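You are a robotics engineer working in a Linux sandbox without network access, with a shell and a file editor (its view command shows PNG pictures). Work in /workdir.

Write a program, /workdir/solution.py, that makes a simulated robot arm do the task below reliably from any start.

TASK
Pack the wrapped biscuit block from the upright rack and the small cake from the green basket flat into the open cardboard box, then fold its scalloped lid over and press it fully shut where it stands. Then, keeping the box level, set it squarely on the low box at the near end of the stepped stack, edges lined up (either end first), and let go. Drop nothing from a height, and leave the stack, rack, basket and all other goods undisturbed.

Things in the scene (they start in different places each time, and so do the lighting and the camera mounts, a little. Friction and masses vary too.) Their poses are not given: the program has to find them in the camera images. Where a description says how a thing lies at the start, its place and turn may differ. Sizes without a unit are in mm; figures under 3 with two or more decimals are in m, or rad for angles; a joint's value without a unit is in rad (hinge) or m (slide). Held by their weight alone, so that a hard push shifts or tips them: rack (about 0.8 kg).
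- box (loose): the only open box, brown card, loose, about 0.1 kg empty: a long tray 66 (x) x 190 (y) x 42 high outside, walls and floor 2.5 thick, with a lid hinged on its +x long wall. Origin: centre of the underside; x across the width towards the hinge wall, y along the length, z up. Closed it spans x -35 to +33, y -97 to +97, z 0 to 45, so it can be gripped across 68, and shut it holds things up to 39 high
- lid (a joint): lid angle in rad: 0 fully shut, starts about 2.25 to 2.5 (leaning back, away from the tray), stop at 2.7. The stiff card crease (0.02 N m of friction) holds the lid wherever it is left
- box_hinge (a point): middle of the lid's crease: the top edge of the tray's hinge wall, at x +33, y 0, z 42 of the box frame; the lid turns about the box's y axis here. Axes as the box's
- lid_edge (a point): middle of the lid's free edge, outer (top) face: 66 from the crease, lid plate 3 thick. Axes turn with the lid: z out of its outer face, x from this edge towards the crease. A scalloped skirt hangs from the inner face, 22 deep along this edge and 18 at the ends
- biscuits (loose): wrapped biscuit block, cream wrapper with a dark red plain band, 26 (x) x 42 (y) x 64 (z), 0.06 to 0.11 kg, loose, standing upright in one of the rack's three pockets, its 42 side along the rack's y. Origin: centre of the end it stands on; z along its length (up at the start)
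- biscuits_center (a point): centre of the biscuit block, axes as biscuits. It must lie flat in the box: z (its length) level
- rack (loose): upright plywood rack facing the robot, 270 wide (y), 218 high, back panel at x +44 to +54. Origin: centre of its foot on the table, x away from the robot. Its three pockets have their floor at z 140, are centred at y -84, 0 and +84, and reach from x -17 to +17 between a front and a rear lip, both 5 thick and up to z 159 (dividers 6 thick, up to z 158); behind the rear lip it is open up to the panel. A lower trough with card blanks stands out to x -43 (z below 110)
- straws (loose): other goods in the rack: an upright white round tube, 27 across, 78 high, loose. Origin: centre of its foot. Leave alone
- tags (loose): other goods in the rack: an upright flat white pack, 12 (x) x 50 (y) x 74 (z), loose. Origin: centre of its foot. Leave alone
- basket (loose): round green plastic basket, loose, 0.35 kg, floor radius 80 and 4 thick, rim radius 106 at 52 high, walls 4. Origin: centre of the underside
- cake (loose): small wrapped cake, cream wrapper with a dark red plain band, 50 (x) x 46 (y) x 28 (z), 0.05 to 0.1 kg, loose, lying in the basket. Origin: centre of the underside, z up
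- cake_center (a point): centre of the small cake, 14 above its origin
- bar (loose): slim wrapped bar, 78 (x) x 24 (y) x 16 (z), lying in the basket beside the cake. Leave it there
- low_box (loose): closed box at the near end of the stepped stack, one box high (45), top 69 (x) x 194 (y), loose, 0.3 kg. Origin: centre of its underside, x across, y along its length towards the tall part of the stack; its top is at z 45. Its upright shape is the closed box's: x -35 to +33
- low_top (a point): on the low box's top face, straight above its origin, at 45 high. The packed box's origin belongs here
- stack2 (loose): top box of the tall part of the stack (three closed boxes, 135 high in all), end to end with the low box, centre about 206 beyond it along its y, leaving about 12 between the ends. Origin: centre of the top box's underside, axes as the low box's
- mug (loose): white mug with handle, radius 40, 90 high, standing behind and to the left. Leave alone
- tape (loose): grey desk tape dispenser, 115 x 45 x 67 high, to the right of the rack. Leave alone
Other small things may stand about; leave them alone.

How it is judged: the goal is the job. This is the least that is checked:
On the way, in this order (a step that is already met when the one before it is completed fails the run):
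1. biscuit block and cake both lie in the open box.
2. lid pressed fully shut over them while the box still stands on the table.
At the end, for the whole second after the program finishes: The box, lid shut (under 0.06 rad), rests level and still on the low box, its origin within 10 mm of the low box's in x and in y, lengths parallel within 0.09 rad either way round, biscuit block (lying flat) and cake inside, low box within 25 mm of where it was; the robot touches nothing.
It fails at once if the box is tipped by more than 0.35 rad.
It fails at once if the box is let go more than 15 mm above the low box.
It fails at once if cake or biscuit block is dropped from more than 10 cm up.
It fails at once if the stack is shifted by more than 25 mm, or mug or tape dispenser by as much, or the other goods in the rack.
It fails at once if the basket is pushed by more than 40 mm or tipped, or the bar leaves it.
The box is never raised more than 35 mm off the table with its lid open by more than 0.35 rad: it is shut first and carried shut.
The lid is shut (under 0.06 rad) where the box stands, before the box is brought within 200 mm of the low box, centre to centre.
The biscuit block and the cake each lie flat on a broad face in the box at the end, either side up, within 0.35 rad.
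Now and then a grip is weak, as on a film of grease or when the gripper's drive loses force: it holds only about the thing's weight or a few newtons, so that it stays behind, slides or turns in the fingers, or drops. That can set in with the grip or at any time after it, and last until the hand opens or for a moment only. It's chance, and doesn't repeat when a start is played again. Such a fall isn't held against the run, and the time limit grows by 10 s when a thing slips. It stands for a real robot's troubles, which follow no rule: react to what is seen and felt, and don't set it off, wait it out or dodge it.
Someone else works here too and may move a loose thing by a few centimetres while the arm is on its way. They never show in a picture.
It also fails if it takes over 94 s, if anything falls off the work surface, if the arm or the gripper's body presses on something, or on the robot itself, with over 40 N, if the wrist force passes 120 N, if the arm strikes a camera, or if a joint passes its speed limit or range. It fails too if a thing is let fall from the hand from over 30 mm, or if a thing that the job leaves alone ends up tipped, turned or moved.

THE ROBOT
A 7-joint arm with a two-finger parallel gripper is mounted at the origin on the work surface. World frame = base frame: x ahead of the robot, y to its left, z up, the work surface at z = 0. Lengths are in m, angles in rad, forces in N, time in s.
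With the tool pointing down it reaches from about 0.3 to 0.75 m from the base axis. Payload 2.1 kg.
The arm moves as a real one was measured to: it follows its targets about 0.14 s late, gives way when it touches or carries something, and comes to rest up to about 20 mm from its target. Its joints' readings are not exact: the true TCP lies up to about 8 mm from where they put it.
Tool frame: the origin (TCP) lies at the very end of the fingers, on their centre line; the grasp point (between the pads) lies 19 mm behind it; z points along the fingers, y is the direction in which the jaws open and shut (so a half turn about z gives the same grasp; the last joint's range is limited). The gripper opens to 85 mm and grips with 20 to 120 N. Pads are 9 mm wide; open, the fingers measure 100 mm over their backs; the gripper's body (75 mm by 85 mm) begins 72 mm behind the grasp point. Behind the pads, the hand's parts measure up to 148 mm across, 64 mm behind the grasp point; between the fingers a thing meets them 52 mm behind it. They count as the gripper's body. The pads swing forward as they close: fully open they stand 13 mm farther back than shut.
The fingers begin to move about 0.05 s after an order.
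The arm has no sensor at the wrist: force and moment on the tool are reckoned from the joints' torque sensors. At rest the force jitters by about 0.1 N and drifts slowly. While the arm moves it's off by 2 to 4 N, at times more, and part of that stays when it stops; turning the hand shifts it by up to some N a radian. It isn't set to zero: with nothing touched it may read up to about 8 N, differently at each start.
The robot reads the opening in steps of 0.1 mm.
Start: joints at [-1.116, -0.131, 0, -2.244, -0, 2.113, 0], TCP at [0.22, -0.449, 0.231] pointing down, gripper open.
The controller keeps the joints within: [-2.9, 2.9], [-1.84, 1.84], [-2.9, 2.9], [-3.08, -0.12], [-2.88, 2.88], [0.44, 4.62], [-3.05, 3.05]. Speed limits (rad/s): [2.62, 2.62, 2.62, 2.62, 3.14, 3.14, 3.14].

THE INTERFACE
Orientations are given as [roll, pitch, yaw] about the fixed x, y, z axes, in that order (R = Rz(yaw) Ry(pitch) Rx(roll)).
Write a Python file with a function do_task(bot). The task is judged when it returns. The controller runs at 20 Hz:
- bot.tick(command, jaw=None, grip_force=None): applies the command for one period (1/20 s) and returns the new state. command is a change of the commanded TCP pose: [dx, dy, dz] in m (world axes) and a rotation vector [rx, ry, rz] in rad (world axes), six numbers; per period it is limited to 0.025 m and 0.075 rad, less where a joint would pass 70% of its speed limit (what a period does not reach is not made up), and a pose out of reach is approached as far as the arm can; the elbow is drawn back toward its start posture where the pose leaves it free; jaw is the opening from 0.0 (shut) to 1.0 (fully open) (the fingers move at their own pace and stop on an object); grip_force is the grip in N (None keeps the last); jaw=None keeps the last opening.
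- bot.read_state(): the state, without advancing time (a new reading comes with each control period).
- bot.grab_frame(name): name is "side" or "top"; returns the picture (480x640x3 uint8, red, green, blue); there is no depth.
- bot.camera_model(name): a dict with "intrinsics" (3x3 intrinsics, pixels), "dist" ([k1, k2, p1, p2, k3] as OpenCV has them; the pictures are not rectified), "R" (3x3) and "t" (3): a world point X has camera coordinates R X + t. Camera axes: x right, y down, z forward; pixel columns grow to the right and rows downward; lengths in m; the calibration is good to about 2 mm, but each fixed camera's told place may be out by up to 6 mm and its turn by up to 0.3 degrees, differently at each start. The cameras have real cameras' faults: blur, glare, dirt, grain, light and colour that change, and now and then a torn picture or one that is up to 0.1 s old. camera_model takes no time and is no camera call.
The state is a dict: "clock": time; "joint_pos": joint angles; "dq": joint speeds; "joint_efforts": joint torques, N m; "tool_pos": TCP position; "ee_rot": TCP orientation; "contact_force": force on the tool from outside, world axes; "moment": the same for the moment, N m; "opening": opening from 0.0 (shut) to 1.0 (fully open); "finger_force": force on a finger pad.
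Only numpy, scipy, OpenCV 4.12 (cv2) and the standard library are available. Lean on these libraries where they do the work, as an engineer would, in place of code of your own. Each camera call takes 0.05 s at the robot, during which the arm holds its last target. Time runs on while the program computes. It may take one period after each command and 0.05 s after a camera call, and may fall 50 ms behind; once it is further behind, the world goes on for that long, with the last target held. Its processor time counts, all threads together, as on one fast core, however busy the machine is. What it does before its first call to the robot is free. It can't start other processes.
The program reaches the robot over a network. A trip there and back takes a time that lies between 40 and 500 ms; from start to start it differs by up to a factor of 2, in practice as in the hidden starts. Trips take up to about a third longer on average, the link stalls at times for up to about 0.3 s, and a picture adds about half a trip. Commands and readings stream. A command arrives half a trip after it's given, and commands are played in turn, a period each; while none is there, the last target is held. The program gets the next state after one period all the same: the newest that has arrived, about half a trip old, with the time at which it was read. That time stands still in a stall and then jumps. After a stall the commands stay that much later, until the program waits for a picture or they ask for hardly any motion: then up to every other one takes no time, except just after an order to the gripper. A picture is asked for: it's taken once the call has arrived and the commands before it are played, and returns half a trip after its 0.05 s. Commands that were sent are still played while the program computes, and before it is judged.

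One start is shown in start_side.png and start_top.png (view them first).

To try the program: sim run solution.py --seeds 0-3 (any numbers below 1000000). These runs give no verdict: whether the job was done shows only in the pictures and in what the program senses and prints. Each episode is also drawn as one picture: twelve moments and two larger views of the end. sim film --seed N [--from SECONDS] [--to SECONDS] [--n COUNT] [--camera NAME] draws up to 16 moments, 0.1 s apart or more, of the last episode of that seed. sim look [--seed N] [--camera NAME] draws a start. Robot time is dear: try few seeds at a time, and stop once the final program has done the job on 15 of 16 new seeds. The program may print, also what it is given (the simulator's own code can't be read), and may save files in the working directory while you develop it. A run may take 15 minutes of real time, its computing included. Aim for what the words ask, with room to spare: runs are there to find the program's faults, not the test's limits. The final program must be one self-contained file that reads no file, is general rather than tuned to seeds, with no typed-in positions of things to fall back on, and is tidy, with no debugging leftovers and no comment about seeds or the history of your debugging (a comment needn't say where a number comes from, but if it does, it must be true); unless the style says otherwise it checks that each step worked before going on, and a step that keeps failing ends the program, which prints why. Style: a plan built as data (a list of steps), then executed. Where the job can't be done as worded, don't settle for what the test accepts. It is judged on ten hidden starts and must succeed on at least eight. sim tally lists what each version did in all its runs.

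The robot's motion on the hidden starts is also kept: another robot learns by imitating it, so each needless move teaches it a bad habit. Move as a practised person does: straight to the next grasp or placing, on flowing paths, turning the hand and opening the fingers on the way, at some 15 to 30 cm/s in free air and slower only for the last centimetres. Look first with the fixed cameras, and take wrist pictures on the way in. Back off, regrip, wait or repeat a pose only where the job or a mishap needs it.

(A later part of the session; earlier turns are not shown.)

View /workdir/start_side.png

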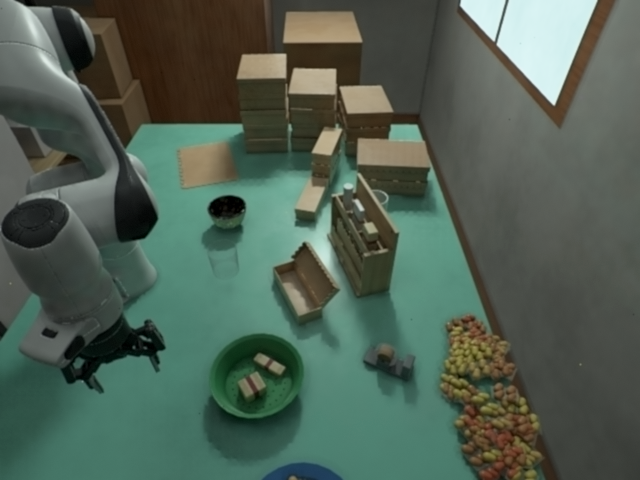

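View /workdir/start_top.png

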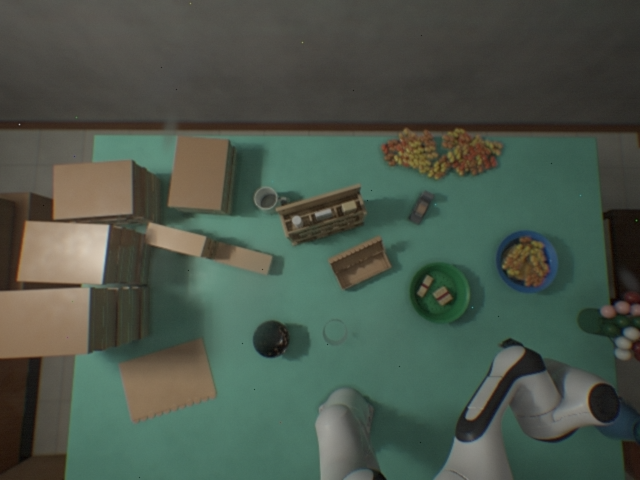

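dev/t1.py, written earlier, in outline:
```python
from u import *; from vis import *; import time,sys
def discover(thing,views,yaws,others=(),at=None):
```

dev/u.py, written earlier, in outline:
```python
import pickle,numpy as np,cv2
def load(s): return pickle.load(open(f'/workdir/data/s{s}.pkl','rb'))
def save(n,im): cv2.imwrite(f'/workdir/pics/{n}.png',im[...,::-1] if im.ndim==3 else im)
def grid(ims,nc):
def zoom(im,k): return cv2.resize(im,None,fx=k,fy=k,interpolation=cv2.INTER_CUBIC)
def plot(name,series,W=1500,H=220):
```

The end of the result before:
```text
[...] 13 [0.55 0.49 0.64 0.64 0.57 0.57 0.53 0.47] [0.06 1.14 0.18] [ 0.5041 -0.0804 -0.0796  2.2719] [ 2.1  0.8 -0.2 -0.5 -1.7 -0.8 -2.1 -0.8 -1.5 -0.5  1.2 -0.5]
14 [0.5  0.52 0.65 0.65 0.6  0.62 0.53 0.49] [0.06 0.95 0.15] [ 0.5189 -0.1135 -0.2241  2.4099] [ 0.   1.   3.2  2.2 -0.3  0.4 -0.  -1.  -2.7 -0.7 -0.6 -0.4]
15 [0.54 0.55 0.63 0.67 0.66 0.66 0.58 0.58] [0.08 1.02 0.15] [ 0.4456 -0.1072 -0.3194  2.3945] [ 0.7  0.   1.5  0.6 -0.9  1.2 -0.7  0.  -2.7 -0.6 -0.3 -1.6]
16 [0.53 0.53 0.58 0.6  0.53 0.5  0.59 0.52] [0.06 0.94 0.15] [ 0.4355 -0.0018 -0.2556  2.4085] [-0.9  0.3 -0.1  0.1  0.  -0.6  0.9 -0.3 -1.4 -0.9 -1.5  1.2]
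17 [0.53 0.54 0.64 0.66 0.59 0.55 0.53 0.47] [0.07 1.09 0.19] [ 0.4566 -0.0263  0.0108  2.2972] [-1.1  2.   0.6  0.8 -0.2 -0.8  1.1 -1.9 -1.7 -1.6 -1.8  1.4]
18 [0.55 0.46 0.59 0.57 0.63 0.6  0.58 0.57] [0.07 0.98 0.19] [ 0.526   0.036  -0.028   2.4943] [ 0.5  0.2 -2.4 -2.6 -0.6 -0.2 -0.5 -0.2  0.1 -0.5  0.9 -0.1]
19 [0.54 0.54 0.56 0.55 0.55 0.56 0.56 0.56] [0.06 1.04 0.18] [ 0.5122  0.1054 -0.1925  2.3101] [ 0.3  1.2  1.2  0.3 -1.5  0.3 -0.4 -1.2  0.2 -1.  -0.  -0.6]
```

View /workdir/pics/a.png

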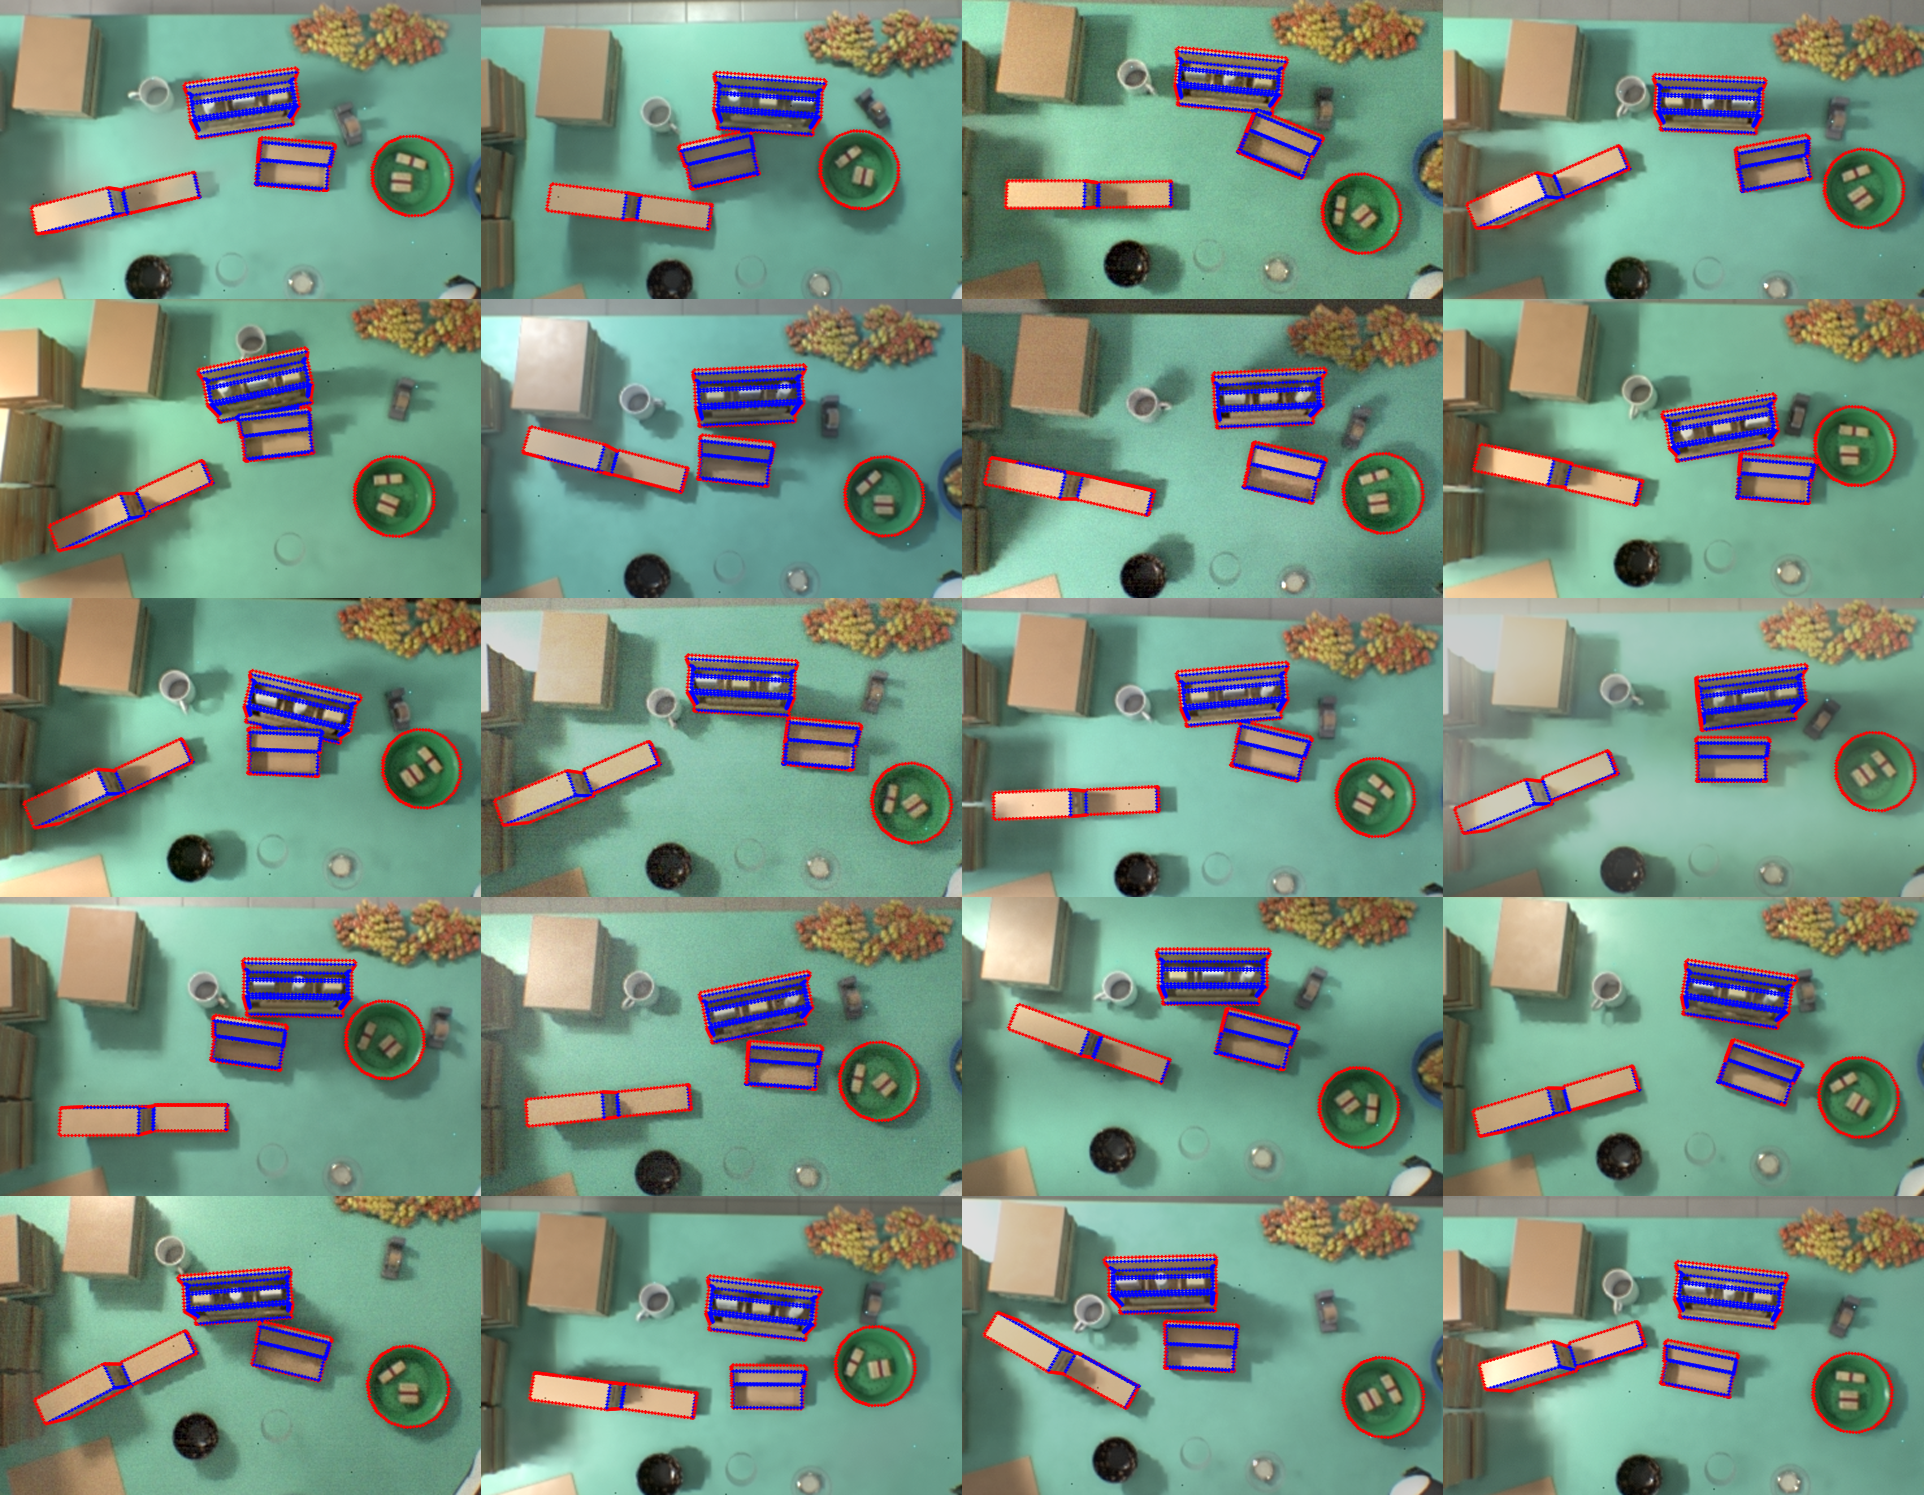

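```bash
cd /workdir/dev; export OMP_NUM_THREADS=1 OPENBLAS_NUM_THREADS=1; cat > t2.py <<'E'
from t1 import *
A=[]
for s in (0,8,14):
    d=load(s); things,views,sc,tm=survey(d); rack,box,low,tall,bas=things
    A.append(np.vstack([overlay(d['side'][0],views[0],[rack,box],k=5,size=(130,190)),overlay(d['top'][0],views[1],[rack,box],k=5,size=(130,110)),overlay(d['side'][0],views[0],[low,tall],k=5,size=(130,110))]))
save('a',np.hstack(A))
e=pickle.load(open('../data/exp1_0.02814.pkl','rb')); d=load(0); things,views,sc,tm=survey(d)
class Hand(Thing):
    def __init__(s,st):
        super().__init__(hand_blocks(st['opening']*.085),warmth=0,spacing=.004); s.T=frame(st['tool_pos'],Rotation.from_euler('xyz',st['ee_rot']).as_matrix())
    frame=property(lambda s:frame(s.pose)@s.T)
    def motions(s,p,part): return np.broadcast_to(np.eye(3),(len(p),3,3))
    looseness=np.array([.006]*3)
A=[]
for p in e['pics']:
    vs=[View(v.camera,p[v.camera.name]) for v in views]; h=Hand(p['state'])
    for v in vs: v.hide_arm(link_frames(p['state']['joint_pos']))
    refine([h],vs,reaches=(5,4,3,2,2)); print(h.pose*1e3,p['state']['opening'])
    A.append(np.hstack([overlay(p[v.camera.name],v,[h],k=5,size=(96,96),centre=apply(h.frame,(0,0,-.06))) for v in vs]))
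save('b',grid(A,2))
E
python3 t2.py
```

View /workdir/pics/a.png

View /workdir/pics/b.png

```text
[-3.7537  0.4934  6.8086] 0.9998360655737705
[-3.3477  7.684   3.693 ] 0.9998360655737705
[-3.4585  7.4164  2.7602] 0.8006206088992974
[-3.2466  4.8674 10.9548] 0.5500351288056206
[-2.064  -1.5803  7.6979] 0.9998360655737705
[ 1.4843 -2.2959 17.5389] 0.0
[-7.1263 -5.1967  3.5604] 0.799367681498829
[ 2.9883 -2.9525  5.8038] 0.799367681498829
```

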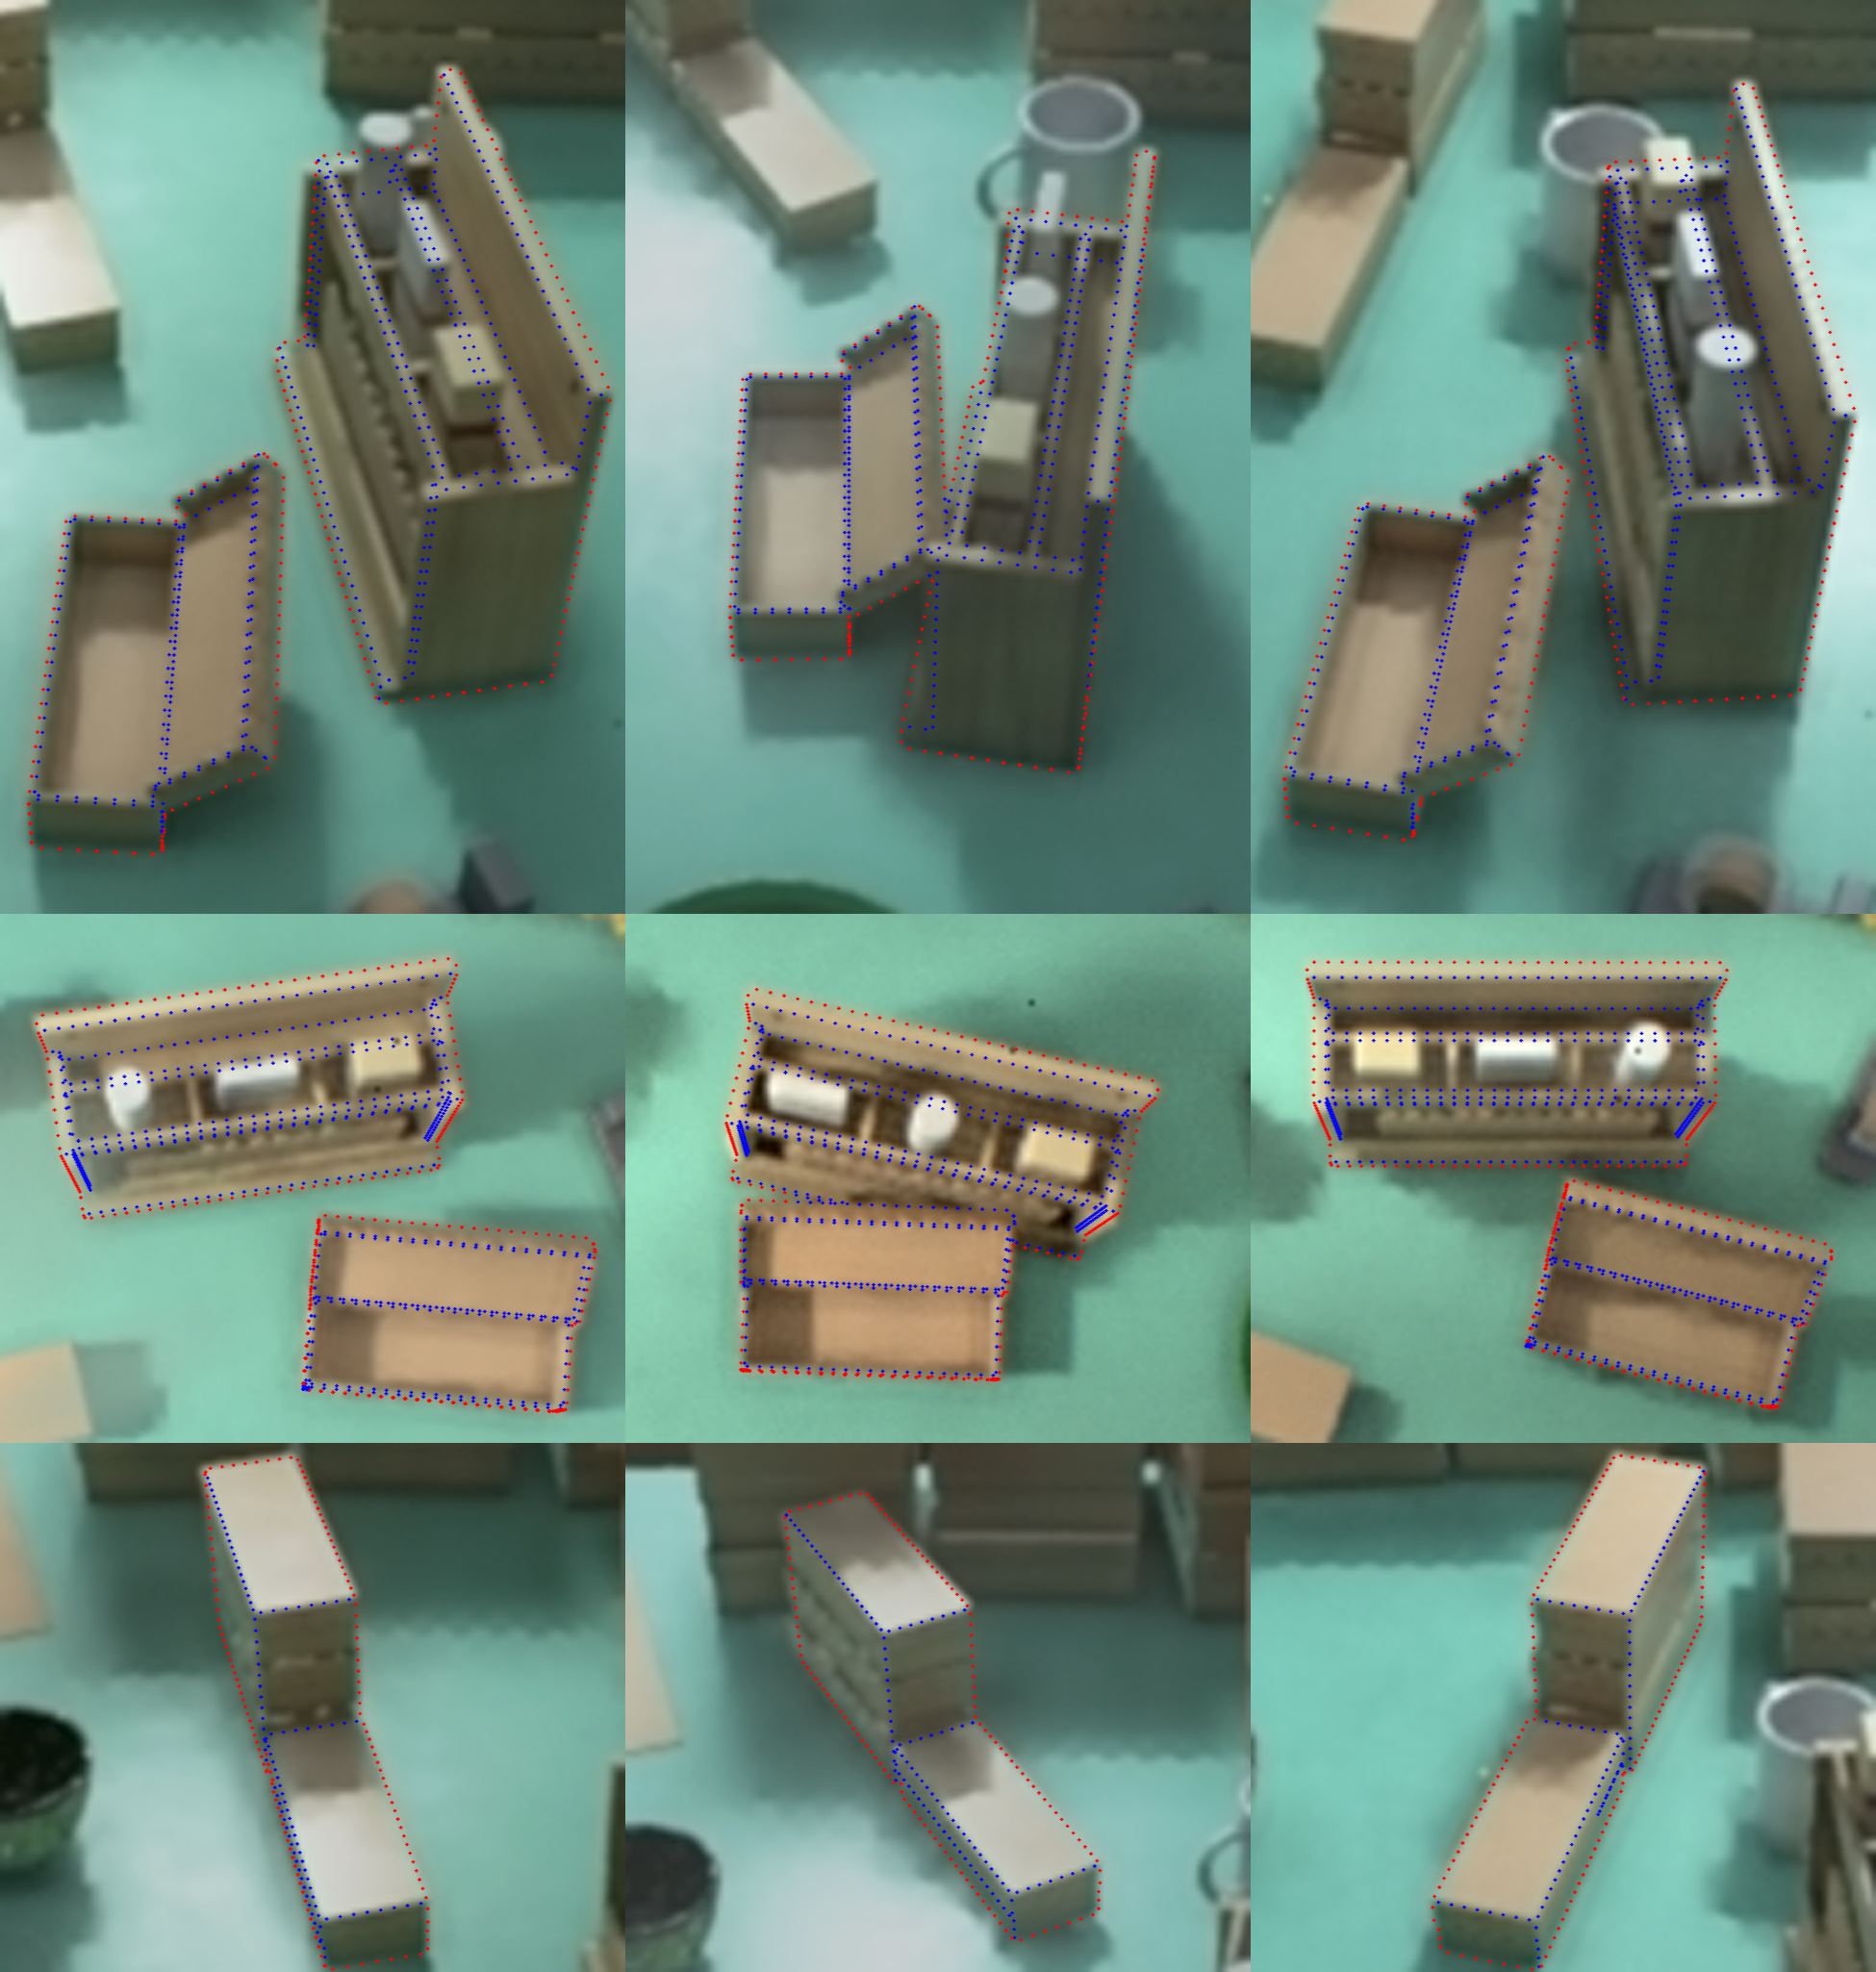

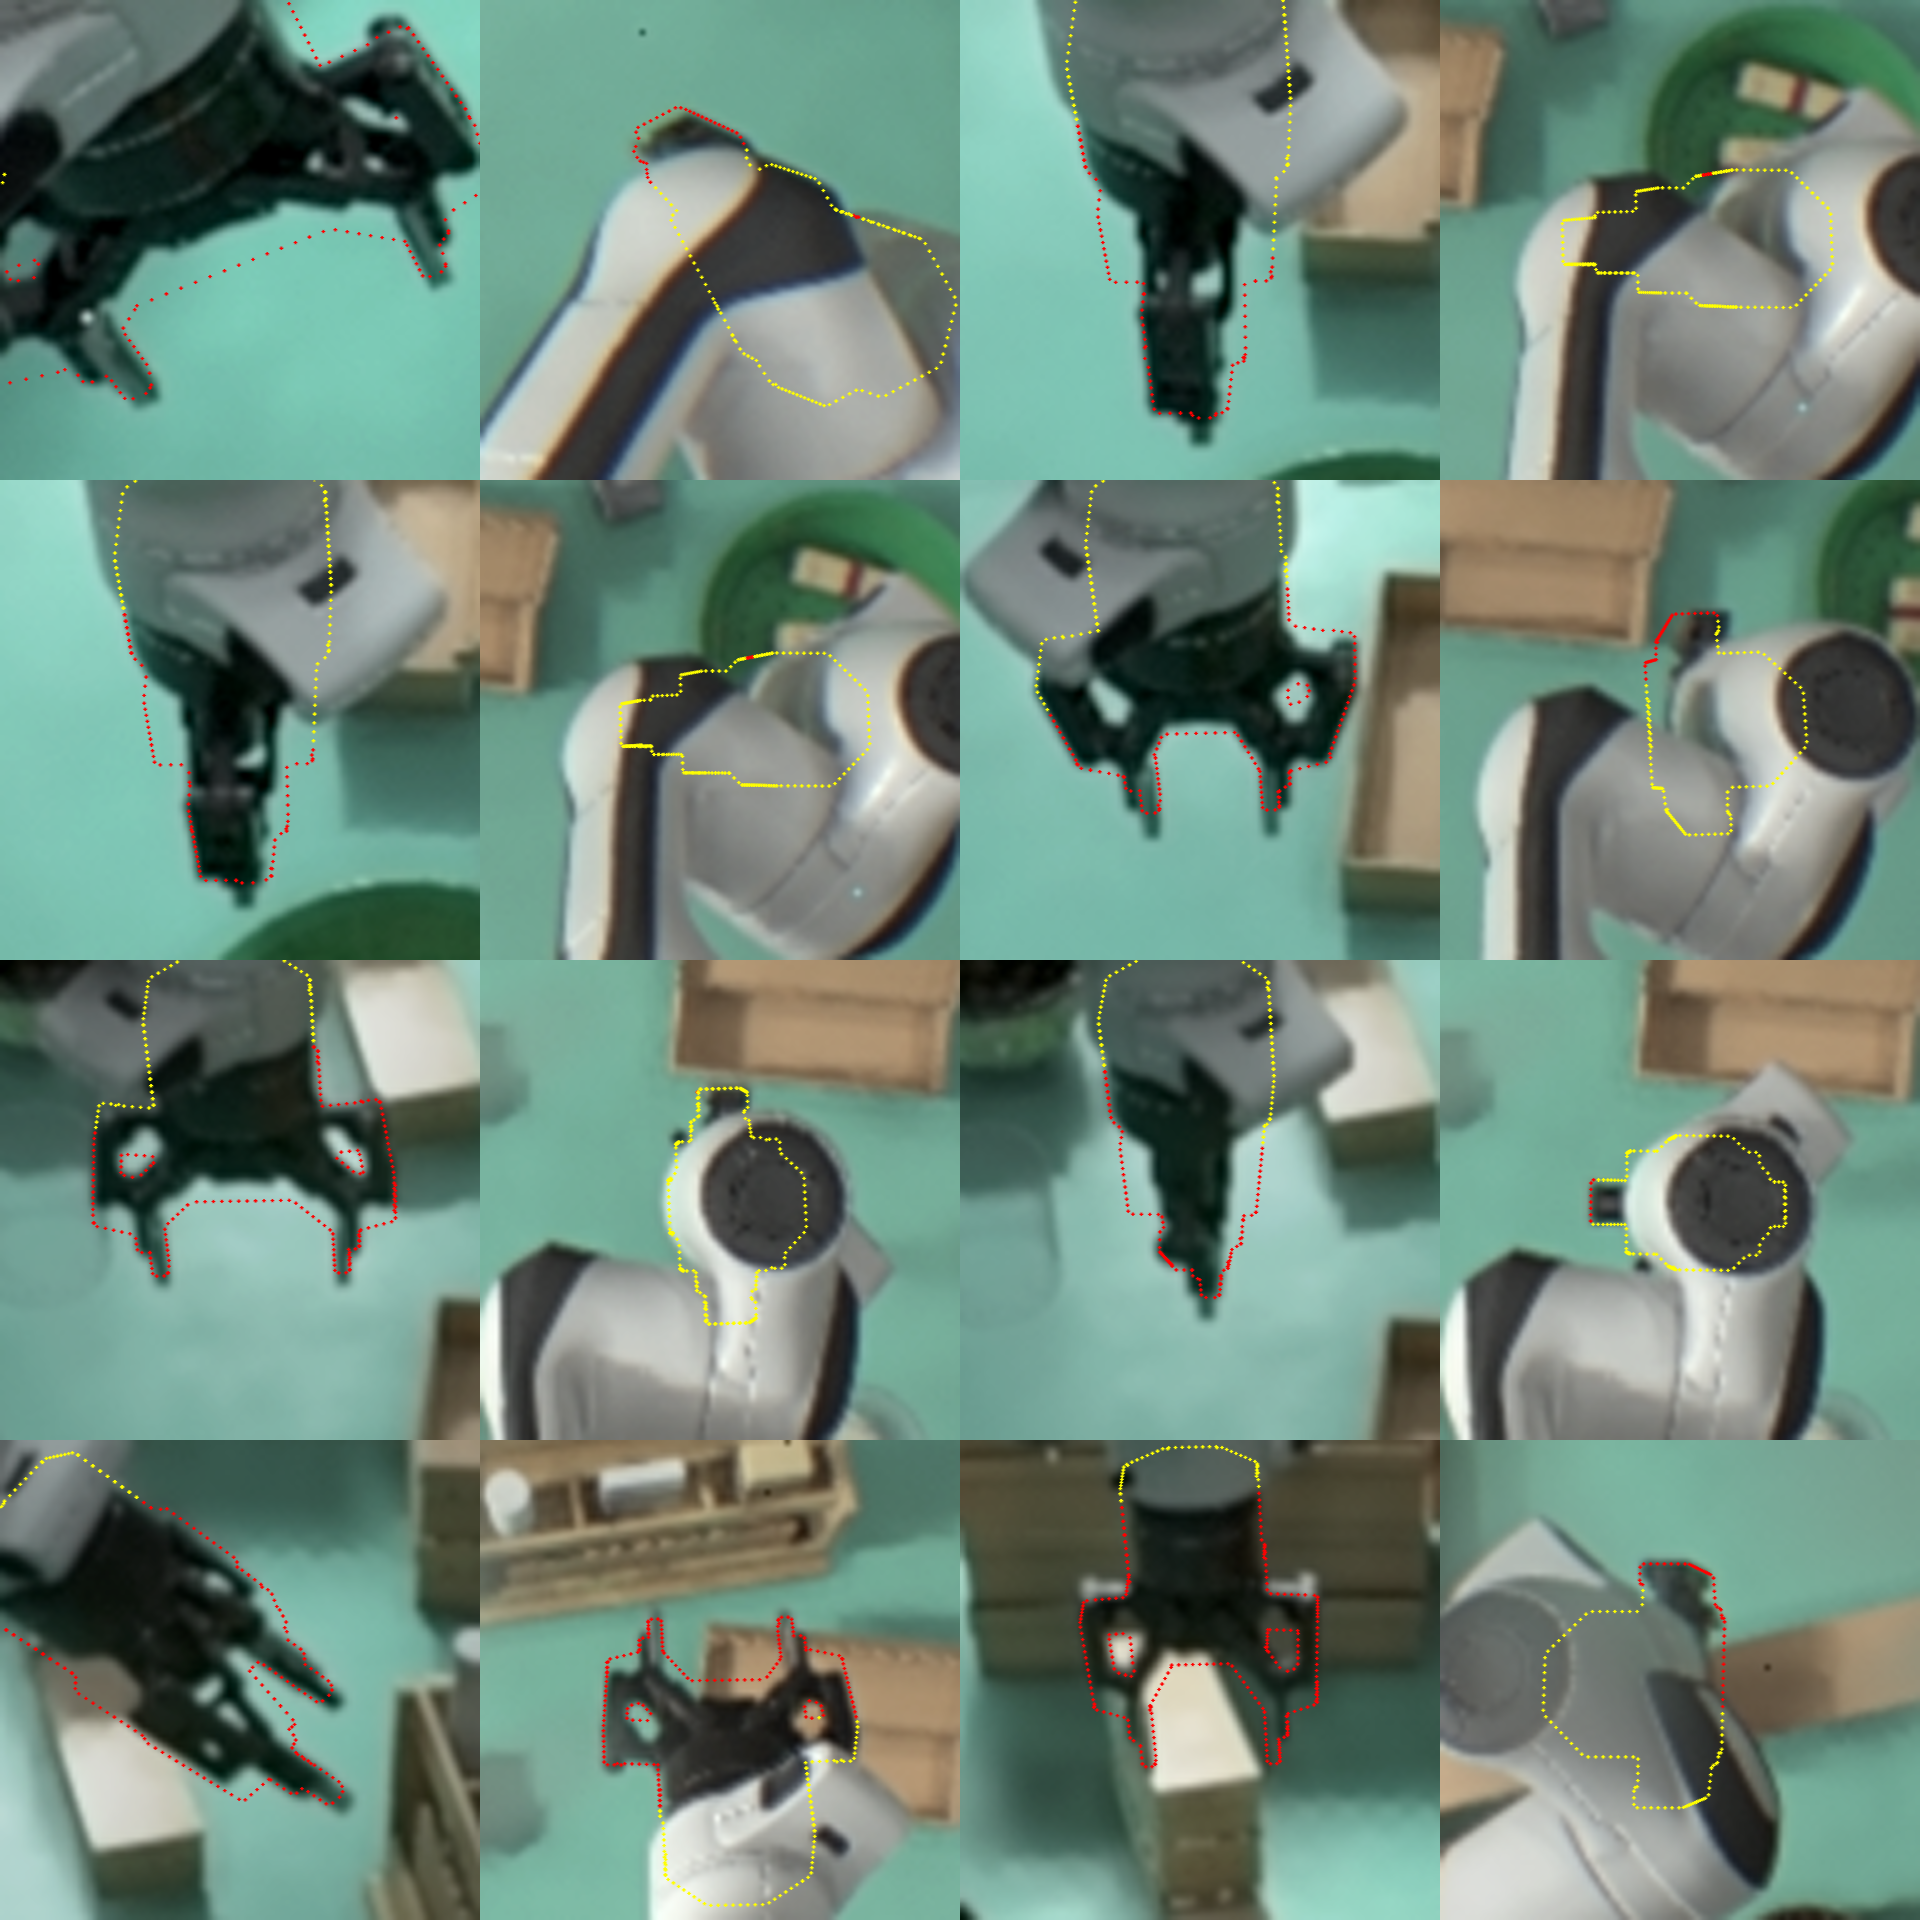

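```bash
cd /workdir/dev; cat > arm.py <<'E'
# ---------------------------------------------------------------- the arm

PERIOD = 0.05
FULL_GAP = 85 * MM
FAST, CAREFUL, CREEP = 0.26, 0.10, 0.035
TURN_RATE = 1.15
BLEND = np.hanning(10)[1:-1] / np.hanning(10).sum()


def difference(a, b):
    """The shift and rotation vector (world axes) that take pose b to pose a."""
    return np.r_[a[:3, 3] - b[:3, 3], Rotation.from_matrix(a[:3, :3] @ b[:3, :3].T).as_rotvec()]


def moved(T, change):
    return frame(T[:3, 3] + change[:3], turn(change[3:]) @ T[:3, :3])


def shifted(T, shift):
    return frame(shift) @ T


class Arm:
    """Follows blended paths, and trims away the offset that joint friction leaves."""

    def __init__(self, bot):
        self.bot, self.state = bot, bot.read_state()
        self.error = np.zeros(3)
        self.aim = self.sent = self.expected = self.reading
        self.recent = collections.deque([self.aim] * 4, 4)
        self.trim = np.zeros(6)
        self.jaw, self.force = 1.0, 40.0

    @property
    def reading(self):
        return frame(self.state["tool_pos"], Rotation.from_euler("xyz", self.state["ee_rot"]).as_matrix())

    @property
    def pose(self):
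        return shifted(self.reading, self.error)

    @property
    def gap(self):
        return self.state["opening"] * FULL_GAP

    def tick(self, aim=None, pressing=False):
        """One period towards `aim`, given as the joints would read it."""
        self.aim = self.aim if aim is None else aim
        step = difference(moved(self.aim, self.trim), self.sent)
        for part, limit in ((step[:3], 0.024), (step[3:], 0.072)):
            part *= min(1, limit / (np.linalg.norm(part) + 1e-12))
        self.sent = moved(self.sent, step)
        clock = self.state["clock"]
        self.state = self.bot.tick(step, jaw=self.jaw, grip_force=self.force)
        self.recent.append(self.aim)
        pace = 0.4 * difference(self.recent[0], self.expected)
        self.expected = moved(self.expected, pace)
        if self.state["clock"] > clock:
            miss = difference(self.expected, self.reading)
            for part, v, slow, cap in ((miss[:3], pace[:3], 0.003, 0.008), (miss[3:], pace[3:], 0.01, 0.03)):
                part -= v * (v @ part) / (v @ v + slow ** 2)
                np.clip(part, -cap, cap, out=part)
            miss[2] *= not pressing
            self.trim = np.clip(self.trim + 0.16 * miss, -TRIM_LIMIT, TRIM_LIMIT)

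    def path(self, waypoints):
        """Poses, one per period, through (pose, speed[, jaw gap]) waypoints with rounded corners."""
        poses, gaps = [self.aim], [None]
        for pose, speed, *gap in waypoints:
            start = poses[-1]
            change = difference(shifted(pose, -self.error), start)
            n = int(np.ceil(max(np.linalg.norm(change[:3]) / speed, np.linalg.norm(change[3:]) / TURN_RATE) / PERIOD))
            poses += [moved(start, change * (i + 1) / n) for i in range(n)]
            gaps += [gap[0] if gap else None] * n
        padded = np.array([poses[0]] * (len(BLEND) - 2) + poses + [poses[-1]] * (len(BLEND) - 1))
        smooth = np.lib.stride_tricks.sliding_window_view(padded, len(BLEND), 0) @ BLEND
        u, _, vt = np.linalg.svd(smooth[:, :3, :3])
        smooth[:, :3, :3] = u @ vt
        return zip(smooth, [None] * (len(BLEND) // 2) + gaps + [gaps[-1]] * len(BLEND))

    def move(self, *waypoints):
        for pose, gap in self.path(waypoints):
            if gap is not None:
                self.jaw = gap / FULL_GAP
            self.tick(pose)


TRIM_LIMIT = np.array([0.025] * 3 + [0.07] * 3)
E
cat > exp2_body.py <<'E'
import pickle
def tool(p,yaw,tilt=0,roll=0): return frame(p,Rotation.from_euler('xyz',[np.pi+roll,-tilt,yaw]).as_matrix())
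def do_task(bot):
    d={'cam':{n:bot.camera_model(n) for n in('side','top')},'log':[],'pics':[]}
    arm=Arm(bot); tick=arm.tick
    def t2(*a,**k):
        tick(*a,**k); d['log'].append((arm.aim,arm.expected,arm.reading,arm.trim.copy(),arm.state))
    arm.tick=t2
    def snap():
        d['pics'].append(dict(top=bot.grab_frame('top'),side=bot.grab_frame('side'),state=bot.read_state()))
    snap()
    for p,yaw,tilt,roll,gap,hold in [((.42,-.42,.2),-1.57,0,0,.085,4),((.42,-.42,.2),-1.57,0,-.5,.045,4),((.42,-.38,.2),-1.57,0.7,0,.0,4),((.45,-.33,.1),-.8,0,0,.07,16),((.45,-.33,.1),0,0,0,.05,4),
        ((.48,-.3,.14),0.6,0,0,.07,4),((.42,-.2,.1),1.57,0,0,.085,16),((.40,-.1,.08),1.57,0,0,.042,4),((.40,-.1,.08),1.57,0,0.3,.0,4),((.55,-.25,.22),0,0.8,0,.07,16),((.55,-.25,.22),0,1.0,0,.0,4),((.52,.12,.22),0,0.8,0,.045,4),((.4,.1,.1),-1.57,0,0,.068,16)]:
        arm.jaw=gap/FULL_GAP
        T=tool(p,yaw,tilt,roll)
        arm.move((shifted(T,Z*.02),FAST),(T,CAREFUL))
        for i in range(hold): arm.tick()
        snap()
    pickle.dump(d,open('/workdir/data/exp2_%.5f.pkl'%d['cam']['top']['t'][0],'wb'))
E
(echo import collections; cat vis.py arm.py exp2_body.py) > exp2.py; cd ..; sim run dev/exp2.py --seeds 3; cd dev; python3 - <<'E'
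from u import *; from exp2 import *; import glob
d=pickle.load(open(glob.glob('../data/exp2*')[0],'rb')); L=d['log']
t=np.array([l[4]['clock'] for l in L]); e=np.array([difference(l[2],l[1]) for l in L]); tr=np.array([l[3] for l in L])
plot('a',[('aim',t,[l[0][:3,3] for l in L]),('err',t,e[:,:3]*1e3),('trim',t,tr[:,:3]*1e3),('rot err',t,np.clip(e[:,3:],-.05,.05)),('trim',t,tr[:,3:]),('F',t,[l[4]['contact_force'] for l in L])],W=1900,H=260)
E
```

View /workdir/pics/a.png

```text
seed 3: ran (29.03 s)
  peaks (forces smoothed over 0.04 s; joint_speed as a share of its limit): {'wrist_N': 1.79, 'joint_speed': 0.7}; upsets: ['box was moved 25 mm at 6.3 s']
seed 3 drawn, picture: /workdir/pics/film_22_3.png
1 run
```

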